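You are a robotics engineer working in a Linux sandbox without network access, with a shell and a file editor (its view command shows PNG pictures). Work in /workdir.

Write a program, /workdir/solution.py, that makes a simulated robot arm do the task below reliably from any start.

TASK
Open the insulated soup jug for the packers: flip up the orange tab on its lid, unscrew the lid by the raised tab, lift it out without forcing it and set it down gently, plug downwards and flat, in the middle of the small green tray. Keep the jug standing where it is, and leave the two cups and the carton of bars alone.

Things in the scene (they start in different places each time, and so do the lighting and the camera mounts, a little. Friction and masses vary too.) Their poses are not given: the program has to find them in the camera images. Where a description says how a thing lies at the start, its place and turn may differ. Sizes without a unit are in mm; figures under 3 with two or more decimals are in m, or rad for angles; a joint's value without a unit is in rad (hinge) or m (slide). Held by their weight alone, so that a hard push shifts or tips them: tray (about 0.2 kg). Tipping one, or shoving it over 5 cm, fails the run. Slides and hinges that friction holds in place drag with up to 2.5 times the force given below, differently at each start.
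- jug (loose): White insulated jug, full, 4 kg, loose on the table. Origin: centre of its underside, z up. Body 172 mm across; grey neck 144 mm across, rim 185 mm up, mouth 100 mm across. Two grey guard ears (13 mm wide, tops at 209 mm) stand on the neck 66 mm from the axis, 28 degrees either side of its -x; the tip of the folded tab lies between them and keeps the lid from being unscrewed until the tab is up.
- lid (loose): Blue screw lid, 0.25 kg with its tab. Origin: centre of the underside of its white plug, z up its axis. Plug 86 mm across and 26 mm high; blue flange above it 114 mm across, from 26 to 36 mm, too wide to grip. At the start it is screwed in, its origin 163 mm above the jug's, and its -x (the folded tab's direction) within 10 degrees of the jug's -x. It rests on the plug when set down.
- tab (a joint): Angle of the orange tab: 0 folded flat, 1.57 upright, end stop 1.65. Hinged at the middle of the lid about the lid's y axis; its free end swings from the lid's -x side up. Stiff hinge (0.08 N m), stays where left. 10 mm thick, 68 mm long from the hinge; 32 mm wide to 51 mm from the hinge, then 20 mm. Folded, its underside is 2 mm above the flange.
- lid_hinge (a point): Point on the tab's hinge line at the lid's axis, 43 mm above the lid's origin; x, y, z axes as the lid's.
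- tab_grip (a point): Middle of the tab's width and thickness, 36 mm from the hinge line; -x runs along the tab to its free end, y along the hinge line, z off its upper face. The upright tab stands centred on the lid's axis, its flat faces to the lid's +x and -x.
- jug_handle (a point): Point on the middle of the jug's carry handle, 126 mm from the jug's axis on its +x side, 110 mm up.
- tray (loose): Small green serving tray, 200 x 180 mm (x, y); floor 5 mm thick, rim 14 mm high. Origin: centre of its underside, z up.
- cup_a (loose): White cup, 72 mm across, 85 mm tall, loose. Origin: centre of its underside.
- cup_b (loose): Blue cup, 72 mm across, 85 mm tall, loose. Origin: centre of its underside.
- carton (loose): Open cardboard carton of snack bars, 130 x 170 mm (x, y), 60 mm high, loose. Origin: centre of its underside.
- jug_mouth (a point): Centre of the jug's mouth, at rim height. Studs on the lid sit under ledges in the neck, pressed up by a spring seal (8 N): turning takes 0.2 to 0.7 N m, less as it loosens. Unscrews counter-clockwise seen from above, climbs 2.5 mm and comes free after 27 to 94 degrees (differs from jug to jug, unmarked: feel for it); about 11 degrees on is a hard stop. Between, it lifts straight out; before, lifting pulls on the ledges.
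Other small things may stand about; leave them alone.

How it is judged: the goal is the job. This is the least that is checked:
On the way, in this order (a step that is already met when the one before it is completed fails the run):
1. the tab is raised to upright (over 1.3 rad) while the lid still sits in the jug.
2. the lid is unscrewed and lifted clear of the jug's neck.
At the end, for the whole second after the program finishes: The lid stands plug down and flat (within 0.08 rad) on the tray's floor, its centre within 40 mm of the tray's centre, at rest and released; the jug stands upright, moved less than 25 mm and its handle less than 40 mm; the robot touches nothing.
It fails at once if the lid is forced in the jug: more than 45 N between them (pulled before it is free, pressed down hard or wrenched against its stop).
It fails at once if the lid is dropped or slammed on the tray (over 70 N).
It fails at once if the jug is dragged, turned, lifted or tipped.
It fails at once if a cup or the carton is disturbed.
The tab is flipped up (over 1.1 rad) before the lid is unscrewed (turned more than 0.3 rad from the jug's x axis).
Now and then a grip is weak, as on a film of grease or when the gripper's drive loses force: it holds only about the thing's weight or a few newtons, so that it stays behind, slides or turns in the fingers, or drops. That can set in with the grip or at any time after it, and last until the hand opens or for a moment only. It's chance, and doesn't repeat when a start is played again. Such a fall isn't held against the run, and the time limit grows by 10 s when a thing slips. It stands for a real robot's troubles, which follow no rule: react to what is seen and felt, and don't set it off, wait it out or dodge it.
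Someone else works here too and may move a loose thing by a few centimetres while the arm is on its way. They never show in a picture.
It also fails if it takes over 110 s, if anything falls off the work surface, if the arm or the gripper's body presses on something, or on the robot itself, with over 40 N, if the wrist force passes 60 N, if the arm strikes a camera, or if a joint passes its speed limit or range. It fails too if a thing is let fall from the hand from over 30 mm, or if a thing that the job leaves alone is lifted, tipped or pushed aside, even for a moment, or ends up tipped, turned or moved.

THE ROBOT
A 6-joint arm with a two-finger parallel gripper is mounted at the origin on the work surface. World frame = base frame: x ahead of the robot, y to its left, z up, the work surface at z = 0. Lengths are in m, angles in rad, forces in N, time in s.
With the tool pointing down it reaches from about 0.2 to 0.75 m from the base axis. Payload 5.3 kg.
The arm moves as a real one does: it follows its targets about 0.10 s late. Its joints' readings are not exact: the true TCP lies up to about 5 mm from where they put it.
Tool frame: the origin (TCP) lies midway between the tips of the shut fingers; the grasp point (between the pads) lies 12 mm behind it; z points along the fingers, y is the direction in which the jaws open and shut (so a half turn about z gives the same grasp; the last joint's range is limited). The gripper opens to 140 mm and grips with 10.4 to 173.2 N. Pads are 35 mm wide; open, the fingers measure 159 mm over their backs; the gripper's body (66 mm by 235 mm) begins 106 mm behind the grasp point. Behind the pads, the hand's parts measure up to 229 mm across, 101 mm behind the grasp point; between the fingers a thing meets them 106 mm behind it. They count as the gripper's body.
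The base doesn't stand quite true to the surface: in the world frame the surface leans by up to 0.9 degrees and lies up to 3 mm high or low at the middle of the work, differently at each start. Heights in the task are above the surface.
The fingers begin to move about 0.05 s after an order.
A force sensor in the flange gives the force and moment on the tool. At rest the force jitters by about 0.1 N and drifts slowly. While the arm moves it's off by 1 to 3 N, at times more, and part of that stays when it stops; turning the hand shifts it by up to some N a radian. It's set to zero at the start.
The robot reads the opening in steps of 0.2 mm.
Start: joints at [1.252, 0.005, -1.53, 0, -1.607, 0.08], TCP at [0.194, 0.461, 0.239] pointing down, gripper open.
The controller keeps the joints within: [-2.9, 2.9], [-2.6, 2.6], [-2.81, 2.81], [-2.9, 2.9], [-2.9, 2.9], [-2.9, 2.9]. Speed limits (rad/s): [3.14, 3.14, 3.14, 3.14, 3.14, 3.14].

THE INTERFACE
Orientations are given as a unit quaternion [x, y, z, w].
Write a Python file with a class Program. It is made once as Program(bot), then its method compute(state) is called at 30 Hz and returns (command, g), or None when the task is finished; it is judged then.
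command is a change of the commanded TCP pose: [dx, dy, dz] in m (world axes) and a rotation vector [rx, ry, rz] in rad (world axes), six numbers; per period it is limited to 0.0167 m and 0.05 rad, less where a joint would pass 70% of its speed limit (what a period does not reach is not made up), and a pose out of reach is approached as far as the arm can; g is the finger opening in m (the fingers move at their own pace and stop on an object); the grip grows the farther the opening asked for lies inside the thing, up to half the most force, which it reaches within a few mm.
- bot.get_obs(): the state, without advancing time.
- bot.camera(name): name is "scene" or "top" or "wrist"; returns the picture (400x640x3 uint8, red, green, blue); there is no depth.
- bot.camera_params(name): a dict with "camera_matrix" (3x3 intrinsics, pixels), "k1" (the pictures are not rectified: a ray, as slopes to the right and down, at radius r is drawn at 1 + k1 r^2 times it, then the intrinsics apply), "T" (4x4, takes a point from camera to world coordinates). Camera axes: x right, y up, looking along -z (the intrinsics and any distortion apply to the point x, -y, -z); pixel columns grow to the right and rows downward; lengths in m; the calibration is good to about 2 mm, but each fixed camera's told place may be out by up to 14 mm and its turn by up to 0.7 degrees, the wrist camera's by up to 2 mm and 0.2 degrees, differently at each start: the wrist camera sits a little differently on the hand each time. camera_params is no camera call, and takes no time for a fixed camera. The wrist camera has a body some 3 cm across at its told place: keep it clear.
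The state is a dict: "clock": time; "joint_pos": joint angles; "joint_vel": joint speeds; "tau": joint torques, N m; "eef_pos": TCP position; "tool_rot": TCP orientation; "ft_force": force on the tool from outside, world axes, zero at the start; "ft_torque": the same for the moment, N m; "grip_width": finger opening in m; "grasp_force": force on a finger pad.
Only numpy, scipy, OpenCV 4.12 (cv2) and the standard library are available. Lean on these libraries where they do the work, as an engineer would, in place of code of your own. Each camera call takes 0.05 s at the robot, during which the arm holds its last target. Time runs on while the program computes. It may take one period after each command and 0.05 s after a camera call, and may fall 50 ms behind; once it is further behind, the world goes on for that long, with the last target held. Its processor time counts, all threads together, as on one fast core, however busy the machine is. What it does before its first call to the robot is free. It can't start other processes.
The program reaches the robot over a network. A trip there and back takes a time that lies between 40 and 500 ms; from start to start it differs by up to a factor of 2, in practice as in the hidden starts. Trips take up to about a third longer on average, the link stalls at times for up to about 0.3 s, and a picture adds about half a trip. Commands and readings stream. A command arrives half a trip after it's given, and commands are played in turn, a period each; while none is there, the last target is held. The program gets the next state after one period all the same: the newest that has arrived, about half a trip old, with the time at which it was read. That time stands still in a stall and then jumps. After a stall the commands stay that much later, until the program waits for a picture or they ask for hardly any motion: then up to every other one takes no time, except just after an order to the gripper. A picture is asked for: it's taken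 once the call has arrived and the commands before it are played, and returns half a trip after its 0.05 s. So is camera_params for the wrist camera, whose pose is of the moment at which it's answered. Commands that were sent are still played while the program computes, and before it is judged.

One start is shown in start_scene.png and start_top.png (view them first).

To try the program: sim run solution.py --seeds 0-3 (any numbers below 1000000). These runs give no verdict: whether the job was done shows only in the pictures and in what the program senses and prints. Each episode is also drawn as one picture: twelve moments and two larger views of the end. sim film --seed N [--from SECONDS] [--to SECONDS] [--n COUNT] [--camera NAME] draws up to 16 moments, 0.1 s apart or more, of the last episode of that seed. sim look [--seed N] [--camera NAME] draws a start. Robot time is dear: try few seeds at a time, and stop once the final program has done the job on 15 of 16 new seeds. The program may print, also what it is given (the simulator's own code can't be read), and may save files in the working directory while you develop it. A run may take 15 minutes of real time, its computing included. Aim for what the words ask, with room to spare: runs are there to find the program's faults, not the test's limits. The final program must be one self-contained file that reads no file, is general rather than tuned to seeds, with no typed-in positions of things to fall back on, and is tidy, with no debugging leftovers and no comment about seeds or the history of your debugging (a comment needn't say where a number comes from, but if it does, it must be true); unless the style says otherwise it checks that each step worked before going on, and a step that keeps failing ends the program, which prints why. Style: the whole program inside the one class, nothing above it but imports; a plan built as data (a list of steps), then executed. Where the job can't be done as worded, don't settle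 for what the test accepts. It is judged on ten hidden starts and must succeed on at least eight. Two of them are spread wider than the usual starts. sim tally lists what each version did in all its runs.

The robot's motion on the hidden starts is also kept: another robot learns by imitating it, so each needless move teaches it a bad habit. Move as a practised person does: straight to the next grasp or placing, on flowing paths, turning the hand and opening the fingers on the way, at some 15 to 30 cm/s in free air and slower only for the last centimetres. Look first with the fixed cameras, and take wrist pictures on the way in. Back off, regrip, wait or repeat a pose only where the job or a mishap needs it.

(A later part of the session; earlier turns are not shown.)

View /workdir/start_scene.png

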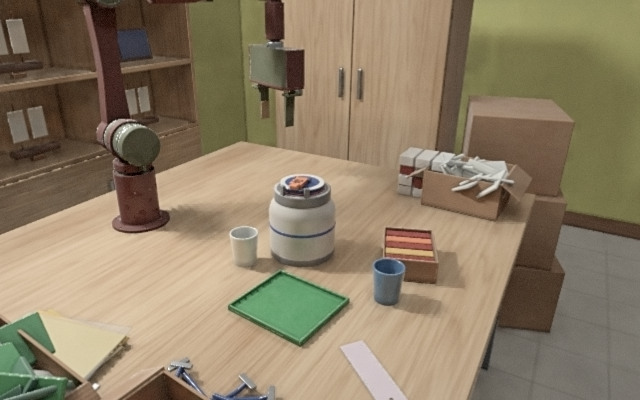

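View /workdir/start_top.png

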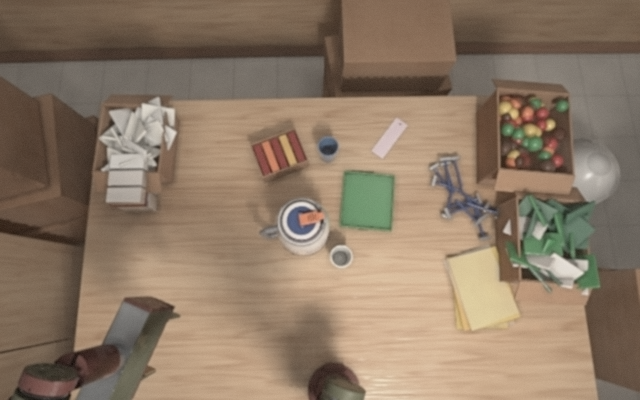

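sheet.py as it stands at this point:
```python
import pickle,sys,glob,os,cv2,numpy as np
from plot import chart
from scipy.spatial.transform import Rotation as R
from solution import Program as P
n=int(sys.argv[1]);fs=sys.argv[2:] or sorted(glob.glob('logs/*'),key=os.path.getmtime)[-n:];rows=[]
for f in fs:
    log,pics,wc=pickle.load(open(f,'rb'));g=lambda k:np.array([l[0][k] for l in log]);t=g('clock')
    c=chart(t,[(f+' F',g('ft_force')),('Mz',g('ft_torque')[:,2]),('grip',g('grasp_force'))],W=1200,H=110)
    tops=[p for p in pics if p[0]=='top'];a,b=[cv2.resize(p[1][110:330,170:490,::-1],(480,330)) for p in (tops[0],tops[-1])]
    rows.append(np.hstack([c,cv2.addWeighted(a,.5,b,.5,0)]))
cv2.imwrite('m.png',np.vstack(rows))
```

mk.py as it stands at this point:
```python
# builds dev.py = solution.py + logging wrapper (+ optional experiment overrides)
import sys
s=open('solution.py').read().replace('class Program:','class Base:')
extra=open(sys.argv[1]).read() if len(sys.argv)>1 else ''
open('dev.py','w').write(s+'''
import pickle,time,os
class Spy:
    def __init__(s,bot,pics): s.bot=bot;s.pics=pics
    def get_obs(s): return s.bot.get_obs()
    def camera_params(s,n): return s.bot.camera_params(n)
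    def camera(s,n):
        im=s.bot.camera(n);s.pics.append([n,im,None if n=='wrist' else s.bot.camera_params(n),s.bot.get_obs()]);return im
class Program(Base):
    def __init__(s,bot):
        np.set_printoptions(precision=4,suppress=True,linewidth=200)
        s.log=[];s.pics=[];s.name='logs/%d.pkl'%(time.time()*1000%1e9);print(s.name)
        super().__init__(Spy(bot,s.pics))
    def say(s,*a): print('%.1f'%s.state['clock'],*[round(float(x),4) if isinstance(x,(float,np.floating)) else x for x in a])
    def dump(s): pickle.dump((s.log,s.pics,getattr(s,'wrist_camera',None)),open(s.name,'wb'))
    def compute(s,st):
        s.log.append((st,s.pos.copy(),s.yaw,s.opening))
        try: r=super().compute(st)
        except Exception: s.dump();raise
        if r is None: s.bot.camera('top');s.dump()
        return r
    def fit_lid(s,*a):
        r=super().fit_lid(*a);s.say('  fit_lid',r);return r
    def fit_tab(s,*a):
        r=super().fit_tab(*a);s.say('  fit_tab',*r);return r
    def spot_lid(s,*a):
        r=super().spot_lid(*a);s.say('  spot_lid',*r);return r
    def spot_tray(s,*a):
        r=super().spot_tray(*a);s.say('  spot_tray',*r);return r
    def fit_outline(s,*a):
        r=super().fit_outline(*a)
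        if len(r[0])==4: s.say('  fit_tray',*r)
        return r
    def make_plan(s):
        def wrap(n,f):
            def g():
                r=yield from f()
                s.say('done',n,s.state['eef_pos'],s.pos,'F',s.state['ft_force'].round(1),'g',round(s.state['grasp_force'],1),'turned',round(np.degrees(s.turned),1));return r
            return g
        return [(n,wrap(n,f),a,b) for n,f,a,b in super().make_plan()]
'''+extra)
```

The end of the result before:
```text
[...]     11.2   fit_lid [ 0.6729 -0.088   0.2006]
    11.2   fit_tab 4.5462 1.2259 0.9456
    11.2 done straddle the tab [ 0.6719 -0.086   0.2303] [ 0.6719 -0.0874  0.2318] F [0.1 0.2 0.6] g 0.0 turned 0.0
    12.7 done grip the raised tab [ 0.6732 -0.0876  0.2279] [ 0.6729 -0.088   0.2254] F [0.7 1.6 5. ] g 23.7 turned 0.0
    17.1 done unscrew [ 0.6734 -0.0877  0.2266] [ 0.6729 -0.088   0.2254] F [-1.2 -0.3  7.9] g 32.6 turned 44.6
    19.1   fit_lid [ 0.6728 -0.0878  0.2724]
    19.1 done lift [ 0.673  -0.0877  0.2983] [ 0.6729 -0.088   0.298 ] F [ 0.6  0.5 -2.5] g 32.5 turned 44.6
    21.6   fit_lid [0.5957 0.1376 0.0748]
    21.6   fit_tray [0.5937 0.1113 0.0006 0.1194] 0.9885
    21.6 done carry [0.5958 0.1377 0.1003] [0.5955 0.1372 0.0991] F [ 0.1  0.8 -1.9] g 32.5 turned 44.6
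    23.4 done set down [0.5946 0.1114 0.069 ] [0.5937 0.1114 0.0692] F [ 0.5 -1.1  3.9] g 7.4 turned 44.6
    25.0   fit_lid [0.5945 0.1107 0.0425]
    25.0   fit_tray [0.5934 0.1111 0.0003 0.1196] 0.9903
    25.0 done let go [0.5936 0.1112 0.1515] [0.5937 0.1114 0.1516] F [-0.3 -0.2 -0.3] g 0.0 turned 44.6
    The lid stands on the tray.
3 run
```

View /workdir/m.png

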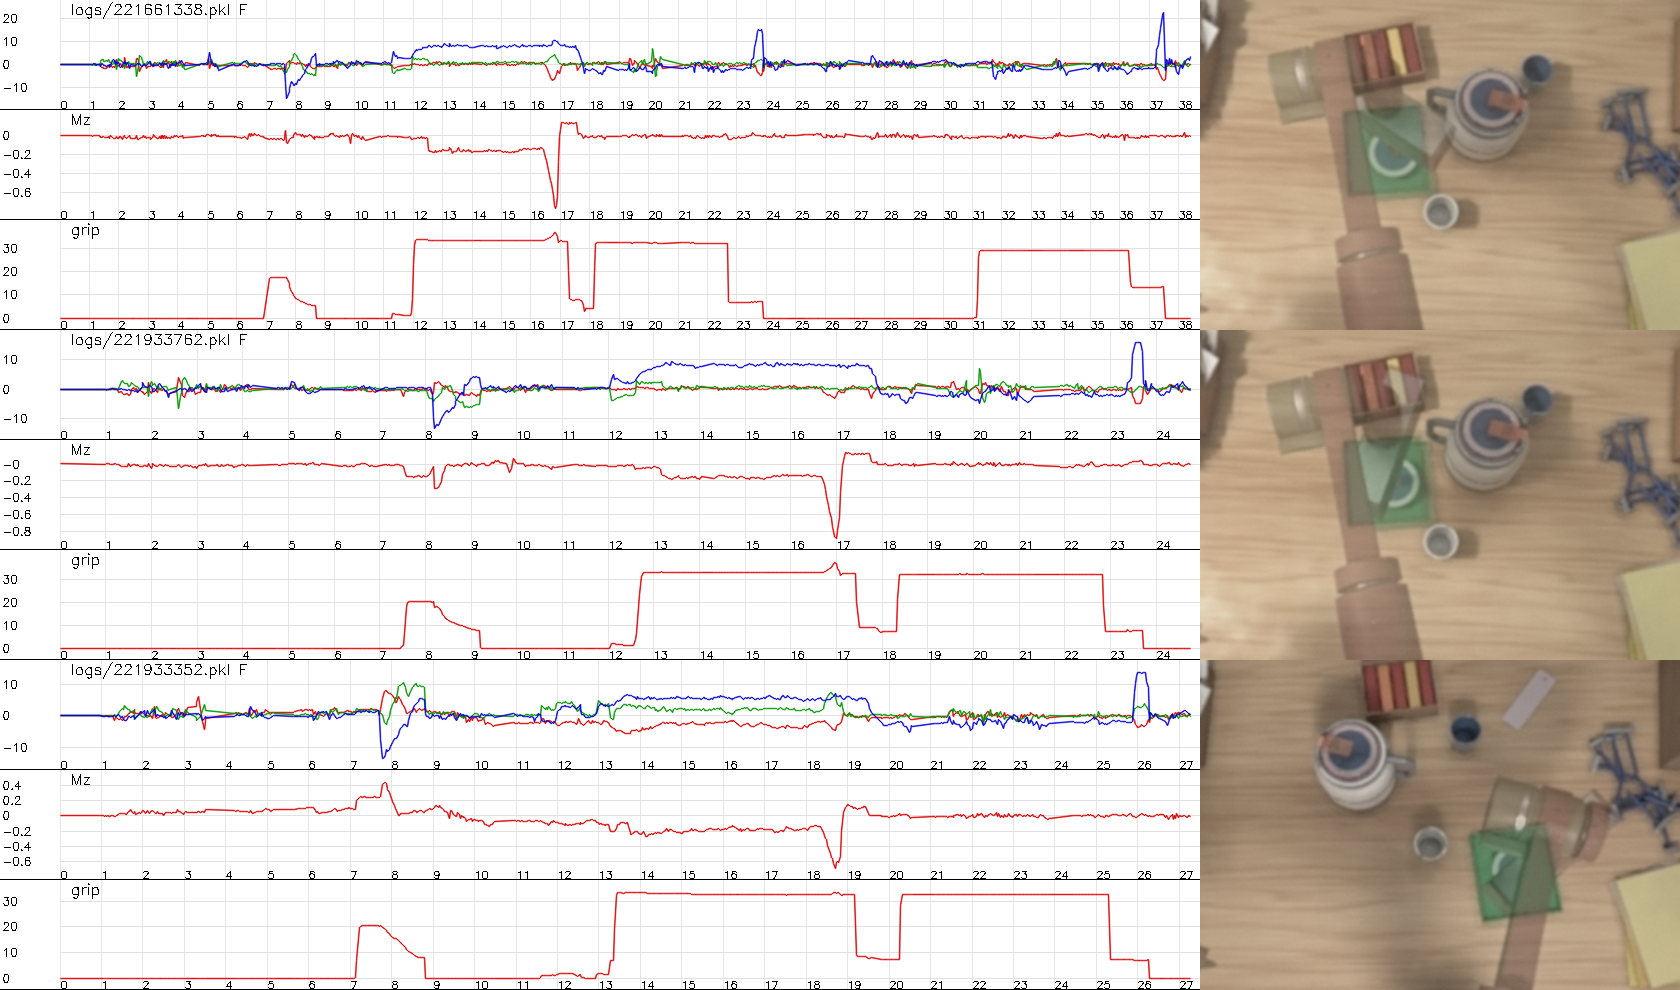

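```bash
cd /workdir; python3 - <<'E'
m=open('mk.py').read()
m=m.replace("'logs/%d.pkl'%(time.time()*1000%1e9)","'logs/%d_%s.pkl'%(time.time()%1e6,os.urandom(2).hex())")
m=m.replace("                r=yield from f()\n","                s.cur=n;s.t0=len(s.log)\n                r=yield from f()\n")
m=m.replace("        return r\n    def fit_lid","        return s.tamper(r) if r is not None else r\n    def tamper(s,r): return r\n    def fit_lid")
open('mk.py','w').write(m)
E
cat > mish.py <<'E'
    weak=False
    def tamper(s,r):
        if s.weak and s.opening>s.gripped_width+.008: s.weak=False
        if s.M and s.cur==s.M[0][0] and len(s.log)-s.t0==s.M[0][1]:
            s.weak=s.M.pop(0)[2]; s.say('TAMPER',s.cur,s.pos)
        return (r[0],s.gripped_width+s.weak) if s.weak else r
E
(cat mish.py; echo "    M=[('flip the tab',19,.004),('unscrew',20,.008),('lift',36,.001),('carry',30,.002)]") > x4.py; python3 mk.py x4.py;  sim run dev.py --seeds 7-9 | grep -v -e spot_ -e 'done survey' -e drawn -e printed; python3 sheet.py 3
```

View /workdir/m.png

```text
seed 7: ran (57.18 s, 2.53 s of it while the program computed)
  peaks (forces smoothed over 0.04 s; joint_speed as a share of its limit): {'wrist_N': 12.68, 'joint_speed': 0.43}
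    logs/222030_82f3.pkl
    0.3   fit_tab 3.6469 0.0 0.858
    4.5   fit_lid [ 0.3875 -0.2659  0.1953]
    4.5   fit_tab 3.6049 0.0 0.9746
    4.5 done approach the jug [ 0.39   -0.2613  0.2897] [ 0.3908 -0.2623  0.289 ] F [ 0.1 -1.1  0.2] g 0.0 turned 0.0
    6.0   fit_lid [ 0.3871 -0.2646  0.1961]
    6.0   fit_tab 3.6129 0.0 0.9809
    7.4 done pinch the tab [ 0.3584 -0.2794  0.1993] [ 0.3586 -0.2792  0.1986] F [-1.5 -3.3  0.7] g 16.6 turned 0.0
    8.0 TAMPER flip the tab [ 0.3702 -0.2732  0.2266]
    8.9 done flip the tab [ 0.3906 -0.2626  0.2374] [ 0.3904 -0.263   0.237 ] F [ 0.1 -1.7 -0.5] g 0.0 turned 0.0
    10.9   fit_lid [ 0.3873 -0.2656  0.1971]
    10.9   fit_tab 3.621 0.605 0.9571
    10.9 done straddle the tab [ 0.3873 -0.2639  0.2258] [ 0.3871 -0.2646  0.2261] F [-2.4 -3.2  0.6] g 0.0 turned 0.0
    10.9 s, straddle the tab: the tab isn't up
    12.6   fit_lid [ 0.3873 -0.265   0.1965]
    12.6   fit_tab 3.6495 0.6043 0.9534
    12.6 done find the lid again [ 0.3871 -0.2644  0.2955] [ 0.3871 -0.2646  0.2953] F [-2.7 -3.7 -0.2] g 0.0 turned 0.0
    15.5   fit_lid [ 0.3872 -0.2646  0.1972]
    15.5   fit_tab 3.6123 0.6043 0.9446
    17.1 done pinch the tab [ 0.3635 -0.2768  0.2219] [ 0.3637 -0.2765  0.2213] F [-5.6  0.7  0.2] g 14.0 turned 0.0
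    18.6 done flip the tab [ 0.3889 -0.2648  0.2402] [ 0.3887 -0.2638  0.2376] F [-11.2  -2.9   5.6] g 11.8 turned 0.0
    20.6   fit_lid [ 0.3888 -0.2644  0.1961]
    20.6   fit_tab 3.656 1.2426 0.9127
    20.6 done straddle the tab [ 0.3881 -0.263   0.2274] [ 0.3872 -0.2646  0.2272] F [-2.5 -3.5  0.5] g 0.0 turned 0.0
    22.0 done grip the raised tab [ 0.3885 -0.2647  0.2233] [ 0.3888 -0.2644  0.2214] F [-4.9 -6.2  4.5] g 27.3 turned 0.0
    22.6 TAMPER unscrew [ 0.3888 -0.2644  0.2214]
    23.0 done unscrew [ 0.3888 -0.2648  0.2225] [ 0.3888 -0.2644  0.2214] F [-3.1 -4.7  0.4] g 0.0 turned 18.3
    23.0 s, unscrew: the tab turned in the fingers
    24.8   fit_lid [ 0.3885 -0.2651  0.1963]
    24.8   fit_tab 0.7762 1.65 0.7354
    24.8 done find the lid again [ 0.3889 -0.2639  0.2954] [ 0.3888 -0.2644  0.2953] F [-1.6 -3.8 -0.4] g 0.0 turned 18.3
    26.4   fit_lid [ 0.3888 -0.2651  0.1968]
    26.4   fit_tab 0.7233 1.5716 0.9305
    26.4 done straddle the tab [ 0.3892 -0.2641  0.227 ] [ 0.3885 -0.2651  0.2263] F [-2.4 -3.4  0. ] g 0.0 turned 18.3
    27.8 done grip the raised tab [ 0.3888 -0.2648  0.2222] [ 0.3888 -0.2651  0.2205] F [-5.5 -6.2  5.1] g 30.0 turned 18.3
    33.9 done unscrew [ 0.389  -0.2651  0.2217] [ 0.3888 -0.2651  0.2205] F [-0.4 -1.8  5.7] g 32.5 turned 68.1
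    35.1 TAMPER lift [ 0.3888 -0.2651  0.2793]
    35.8 done lift [ 0.3889 -0.2651  0.2918] [ 0.3888 -0.2651  0.2909] F [-0.3 -2.6 -0.3] g 0.0 turned 68.1
    35.8 s, lift: the lid stayed behind or slid in the fingers
    37.3   fit_lid [ 0.3888 -0.2653  0.1985]
    37.3   fit_tab 4.7376 1.5651 0.9329
    37.3 done find the lid again [ 0.3889 -0.265   0.2957] [ 0.3888 -0.2651  0.2953] F [-0.3 -2.6 -0.3] g 0.0 turned 68.1
    38.8   fit_lid [ 0.389  -0.2651  0.1989]
    38.8   fit_tab 4.6331 1.65 0.8227
    38.8 done straddle the tab [ 0.389  -0.2651  0.2292] [ 0.3888 -0.2653  0.2285] F [-0.1 -2.6  0.2] g 0.0 turned 68.1
    40.1 done grip the raised tab [ 0.3891 -0.2651  0.2242] [ 0.389  -0.2651  0.2227] F [-0.7 -2.7  1.3] g 25.2 turned 68.1
    42.0   fit_lid [ 0.3888 -0.265   0.2665]
    42.0 done lift [ 0.389  -0.2651  0.2919] [ 0.389  -0.2651  0.2911] F [-0.1 -2.9 -3.9] g 32.5 turned 68.1
    43.0 TAMPER carry [ 0.4239 -0.0439  0.2893]
    43.2 done carry [ 0.4235 -0.0596  0.2903] [0.4324 0.01   0.2867] F [ 1.4 -3.1 -0.6] g 0.0 turned 68.1
    43.2 s, carry: the lid fell from the fingers
    46.6 done find the lid again [ 0.4235 -0.0596  0.2959] [ 0.4235 -0.0596  0.2953] F [ 0.  -2.7 -0.6] g 0.0 turned 68.1
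    46.6 s, find the lid again: no lid lying top up is in sight
    49.5 done find the lid again [ 0.3038 -0.0619  0.2959] [ 0.3035 -0.0626  0.2953] F [ 0.1 -2.6  0. ] g 0.0 turned 68.1
    49.5 s, find the lid again: no lid lying top up is in sight
    52.4 done find the lid again [ 0.1838 -0.0656  0.2956] [ 0.1835 -0.0656  0.2953] F [-0.3 -3.2  0.1] g 0.0 turned 68.1
    52.4 s, find the lid again: no lid lying top up is in sight
    55.4 done find the lid again [ 0.0637 -0.0686  0.2957] [ 0.0636 -0.0687  0.2953] F [ 0.4 -2.4 -0.2] g 0.0 turned 68.1
    55.4 s, find the lid again: no lid lying top up is in sight
    Giving up: 'find the lid again' failed 4 times.
seed 8: ran (55.69 s, 1.93 s of it while the program computed)
  peaks (forces smoothed over 0.04 s; joint_speed as a share of its limit): {'wrist_N': 13.54, 'joint_speed': 0.43}
    logs/222032_f507.pkl
    0.4   fit_tab 4.883 0.0 0.876
    3.5   fit_lid [0.4821 0.1899 0.2001]
    3.5   fit_tab 4.9007 0.0 0.9697
    3.5 done approach the jug [0.4837 0.1826 0.2897] [0.4838 0.1819 0.289 ] F [ 2.8 -0.4 -0.3] g 0.0 turned 0.0
    4.8   fit_lid [0.4817 0.1903 0.2003]
    4.8   fit_tab 4.9034 0.0 0.9743
    6.2 done pinch the tab [0.4881 0.1586 0.2037] [0.4877 0.1589 0.2028] F [ 3.  -2.1  0.3] g 14.6 turned 0.0
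    6.8 TAMPER flip the tab [0.4853 0.1717 0.2308]
    7.7 done flip the tab [0.481  0.1943 0.2417] [0.481  0.1939 0.2412] F [ 3.1 -0.4  0.3] g 0.0 turned 0.0
    9.8   fit_lid [0.4831 0.1892 0.1992]
    9.8   fit_tab 4.8942 0.6854 0.9559
    9.8 done straddle the tab [0.4815 0.1908 0.23  ] [0.4817 0.1903 0.2303] F [-2.   5.   0.5] g 0.0 turned 0.0
    9.8 s, straddle the tab: the tab isn't up
    11.4   fit_lid [0.4829 0.1895 0.2001]
    11.4   fit_tab 4.952 0.7004 0.9512
    11.4 done find the lid again [0.4819 0.1905 0.3004] [0.4817 0.1903 0.3001] F [-2.1  5.4 -0.7] g 0.0 turned 0.0
    14.2   fit_lid [0.4822 0.1892 0.2004]
    14.2   fit_tab 4.8977 0.7004 0.949
    15.8 done pinch the tab [0.487  0.1649 0.2286] [0.4867 0.1652 0.228 ] F [ 2.5  9.8 -0.4] g 13.6 turned 0.0
    17.3 done flip the tab [0.4826 0.1908 0.2444] [0.482  0.1903 0.2413] F [3.8 4.3 6.1] g 12.1 turned 0.0
    19.4   fit_lid [0.4829 0.191  0.1996]
    19.4   fit_tab 4.9306 1.2564 0.8533
    19.4 done straddle the tab [0.4814 0.1913 0.2312] [0.4822 0.1892 0.2304] F [-1.7  5.   0.3] g 0.0 turned 0.0
    20.9 done grip the raised tab [0.4832 0.191  0.2258] [0.4829 0.191  0.2241] F [-3.1  6.6  2.6] g 26.6 turned 0.0
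    21.6 TAMPER unscrew [0.4829 0.191  0.2238]
    22.0 done unscrew [0.484  0.1904 0.2246] [0.4829 0.191  0.2238] F [-1.4  2.4  2.7] g 1.0 turned 17.3
    22.0 s, unscrew: the tab turned in the fingers
    24.0   fit_lid [0.4839 0.19   0.2004]
    24.0   fit_tab 2.1202 1.5693 0.8804
    24.0 done find the lid again [0.4832 0.191  0.3004] [0.4829 0.191  0.3001] F [-1.6  1.7 -0.6] g 0.0 turned 17.3
    25.5   fit_lid [0.484  0.19   0.2006]
    25.5   fit_tab 2.063 1.5791 0.9222
    25.5 done straddle the tab [0.4841 0.1902 0.2312] [0.4839 0.19   0.2304] F [-2.1  2.9 -0.3] g 0.0 turned 17.3
    27.0 done grip the raised tab [0.4841 0.1905 0.2261] [0.484  0.19   0.2242] F [-2.2  3.3  3.4] g 19.4 turned 17.3
    31.6 done unscrew [0.484  0.1905 0.2249] [0.484  0.19   0.2242] F [-1.1 -0.5  8.2] g 32.4 turned 52.4
    32.8 TAMPER lift [0.484  0.19   0.2738]
    33.6 done lift [0.484  0.1905 0.2967] [0.484  0.19   0.2957] F [ 0.3  0.1 -0.1] g 0.0 turned 52.4
    33.6 s, lift: the lid stayed behind or slid in the fingers
    35.1   fit_lid [0.4844 0.1897 0.203 ]
    35.1   fit_tab 5.8069 1.5693 0.8759
    35.1 done find the lid again [0.484  0.1905 0.3004] [0.484  0.19   0.3001] F [ 0.6  0.5 -0.7] g 0.0 turned 52.4
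    36.6   fit_lid [0.4845 0.1898 0.2033]
    36.6   fit_tab 5.5954 1.65 0.7827
    36.6 done straddle the tab [0.4848 0.1896 0.2338] [0.4844 0.1897 0.233 ] F [-0.3  0.8 -0.4] g 0.0 turned 52.4
    38.0 done grip the raised tab [0.4845 0.1894 0.2287] [0.4845 0.1898 0.2272] F [-2.7  0.7  1.1] g 18.1 turned 52.4
    39.8   fit_lid [0.4848 0.1894 0.2715]
    39.8 done lift [0.4848 0.1895 0.297 ] [0.4845 0.1898 0.296 ] F [-0.9  0.4 -2.8] g 32.5 turned 52.4
    40.8 TAMPER carry [ 0.5734 -0.0137  0.2856]
    41.1 done carry [0.5646 0.0051 0.2895] [ 0.5979 -0.0698  0.2376] F [-0.6  0.6  0.8] g 0.0 turned 52.4
    41.1 s, carry: the lid fell from the fingers
    44.8 done find the lid again [0.5647 0.0053 0.3005] [0.5646 0.0051 0.3001] F [ 0.3  0.8 -0.3] g 0.0 turned 52.4
    44.8 s, find the lid again: no lid lying top up is in sight
    47.8 done find the lid again [ 0.5097 -0.1014  0.3005] [ 0.5095 -0.1016  0.3001] F [ 0.2  1.2 -0.1] g 0.0 turned 52.4
    47.8 s, find the lid again: no lid lying top up is in sight
    50.9 done find the lid again [ 0.4546 -0.2082  0.3006] [ 0.4545 -0.2082  0.3001] F [0.6 0.9 0.2] g 0.0 turned 52.4
    50.9 s, find the lid again: no lid lying top up is in sight
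    54.0   fit_lid None
    54.0 done find the lid again [ 0.5992 -0.3997  0.3016] [ 0.5985 -0.4002  0.3001] F [-0.7  0.2 -0.2] g 0.0 turned 52.4
    54.0 s, find the lid again: no lid lying top up is in sight
    Giving up: 'find the lid again' failed 4 times.
seed 9: ran (16.56 s, 0.72 s of it while the program computed)
  peaks (forces smoothed over 0.04 s; joint_speed as a share of its limit): {'wrist_N': 2.73, 'joint_speed': 0.26}
    logs/222031_f75b.pkl
    0.3   fit_tab 1.5656 0.0 0.8827
    4.0   fit_lid [ 0.5427 -0.1024  0.1998]
    4.0   fit_tab 1.625 0.0 0.9671
    4.0 done approach the jug [ 0.5557 -0.0923  0.2899] [ 0.5558 -0.0931  0.289 ] F [ 0.1  1.  -1.1] g 0.0 turned 0.0
    5.4   fit_lid None
    5.4 done pinch the tab [ 0.5428 -0.1022  0.235 ] [ 0.5427 -0.1024  0.2343] F [-0.2  1.1 -0.4] g 0.0 turned 0.0
    5.4 s, pinch the tab: the lid is no longer under the hand
    7.1   fit_lid [ 0.5425 -0.1023  0.1999]
    7.1   fit_tab 1.6154 0.1766 0.9703
    7.1 done find the lid again [ 0.5428 -0.1022  0.3001] [ 0.5427 -0.1024  0.2998] F [-0.3  0.7 -0.6] g 0.0 turned 0.0
    8.6   fit_lid None
    8.6 done pinch the tab [ 0.5426 -0.1022  0.2387] [ 0.5425 -0.1023  0.238 ] F [-1.1  1.  -0.7] g 0.0 turned 0.0
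    8.6 s, pinch the tab: the lid is no longer under the hand
    10.3   fit_lid [ 0.5425 -0.1023  0.1999]
    10.3   fit_tab 1.6047 0.1949 0.9698
    10.3 done find the lid again [ 0.5426 -0.1022  0.3001] [ 0.5425 -0.1023  0.2998] F [-0.3  1.  -0.7] g 0.0 turned 0.0
    11.7   fit_lid None
    11.7 done pinch the tab [ 0.5426 -0.1022  0.2395] [ 0.5425 -0.1023  0.2388] F [-0.2  0.7 -0.5] g 0.0 turned 0.0
    11.7 s, pinch the tab: the lid is no longer under the hand
    13.5   fit_lid [ 0.5425 -0.1023  0.1999]
    13.5   fit_tab 1.6117 0.2147 0.9702
    13.5 done find the lid again [ 0.5426 -0.1023  0.3002] [ 0.5425 -0.1023  0.2998] F [-0.5  0.6 -1.1] g 0.0 turned 0.0
    15.0   fit_lid None
    15.0 done pinch the tab [ 0.5427 -0.1017  0.2404] [ 0.5425 -0.1023  0.2397] F [-0.3  1.  -0.4] g 0.0 turned 0.0
    15.0 s, pinch the tab: the lid is no longer under the hand
    Giving up: 'pinch the tab' failed 4 times.
3 run
```

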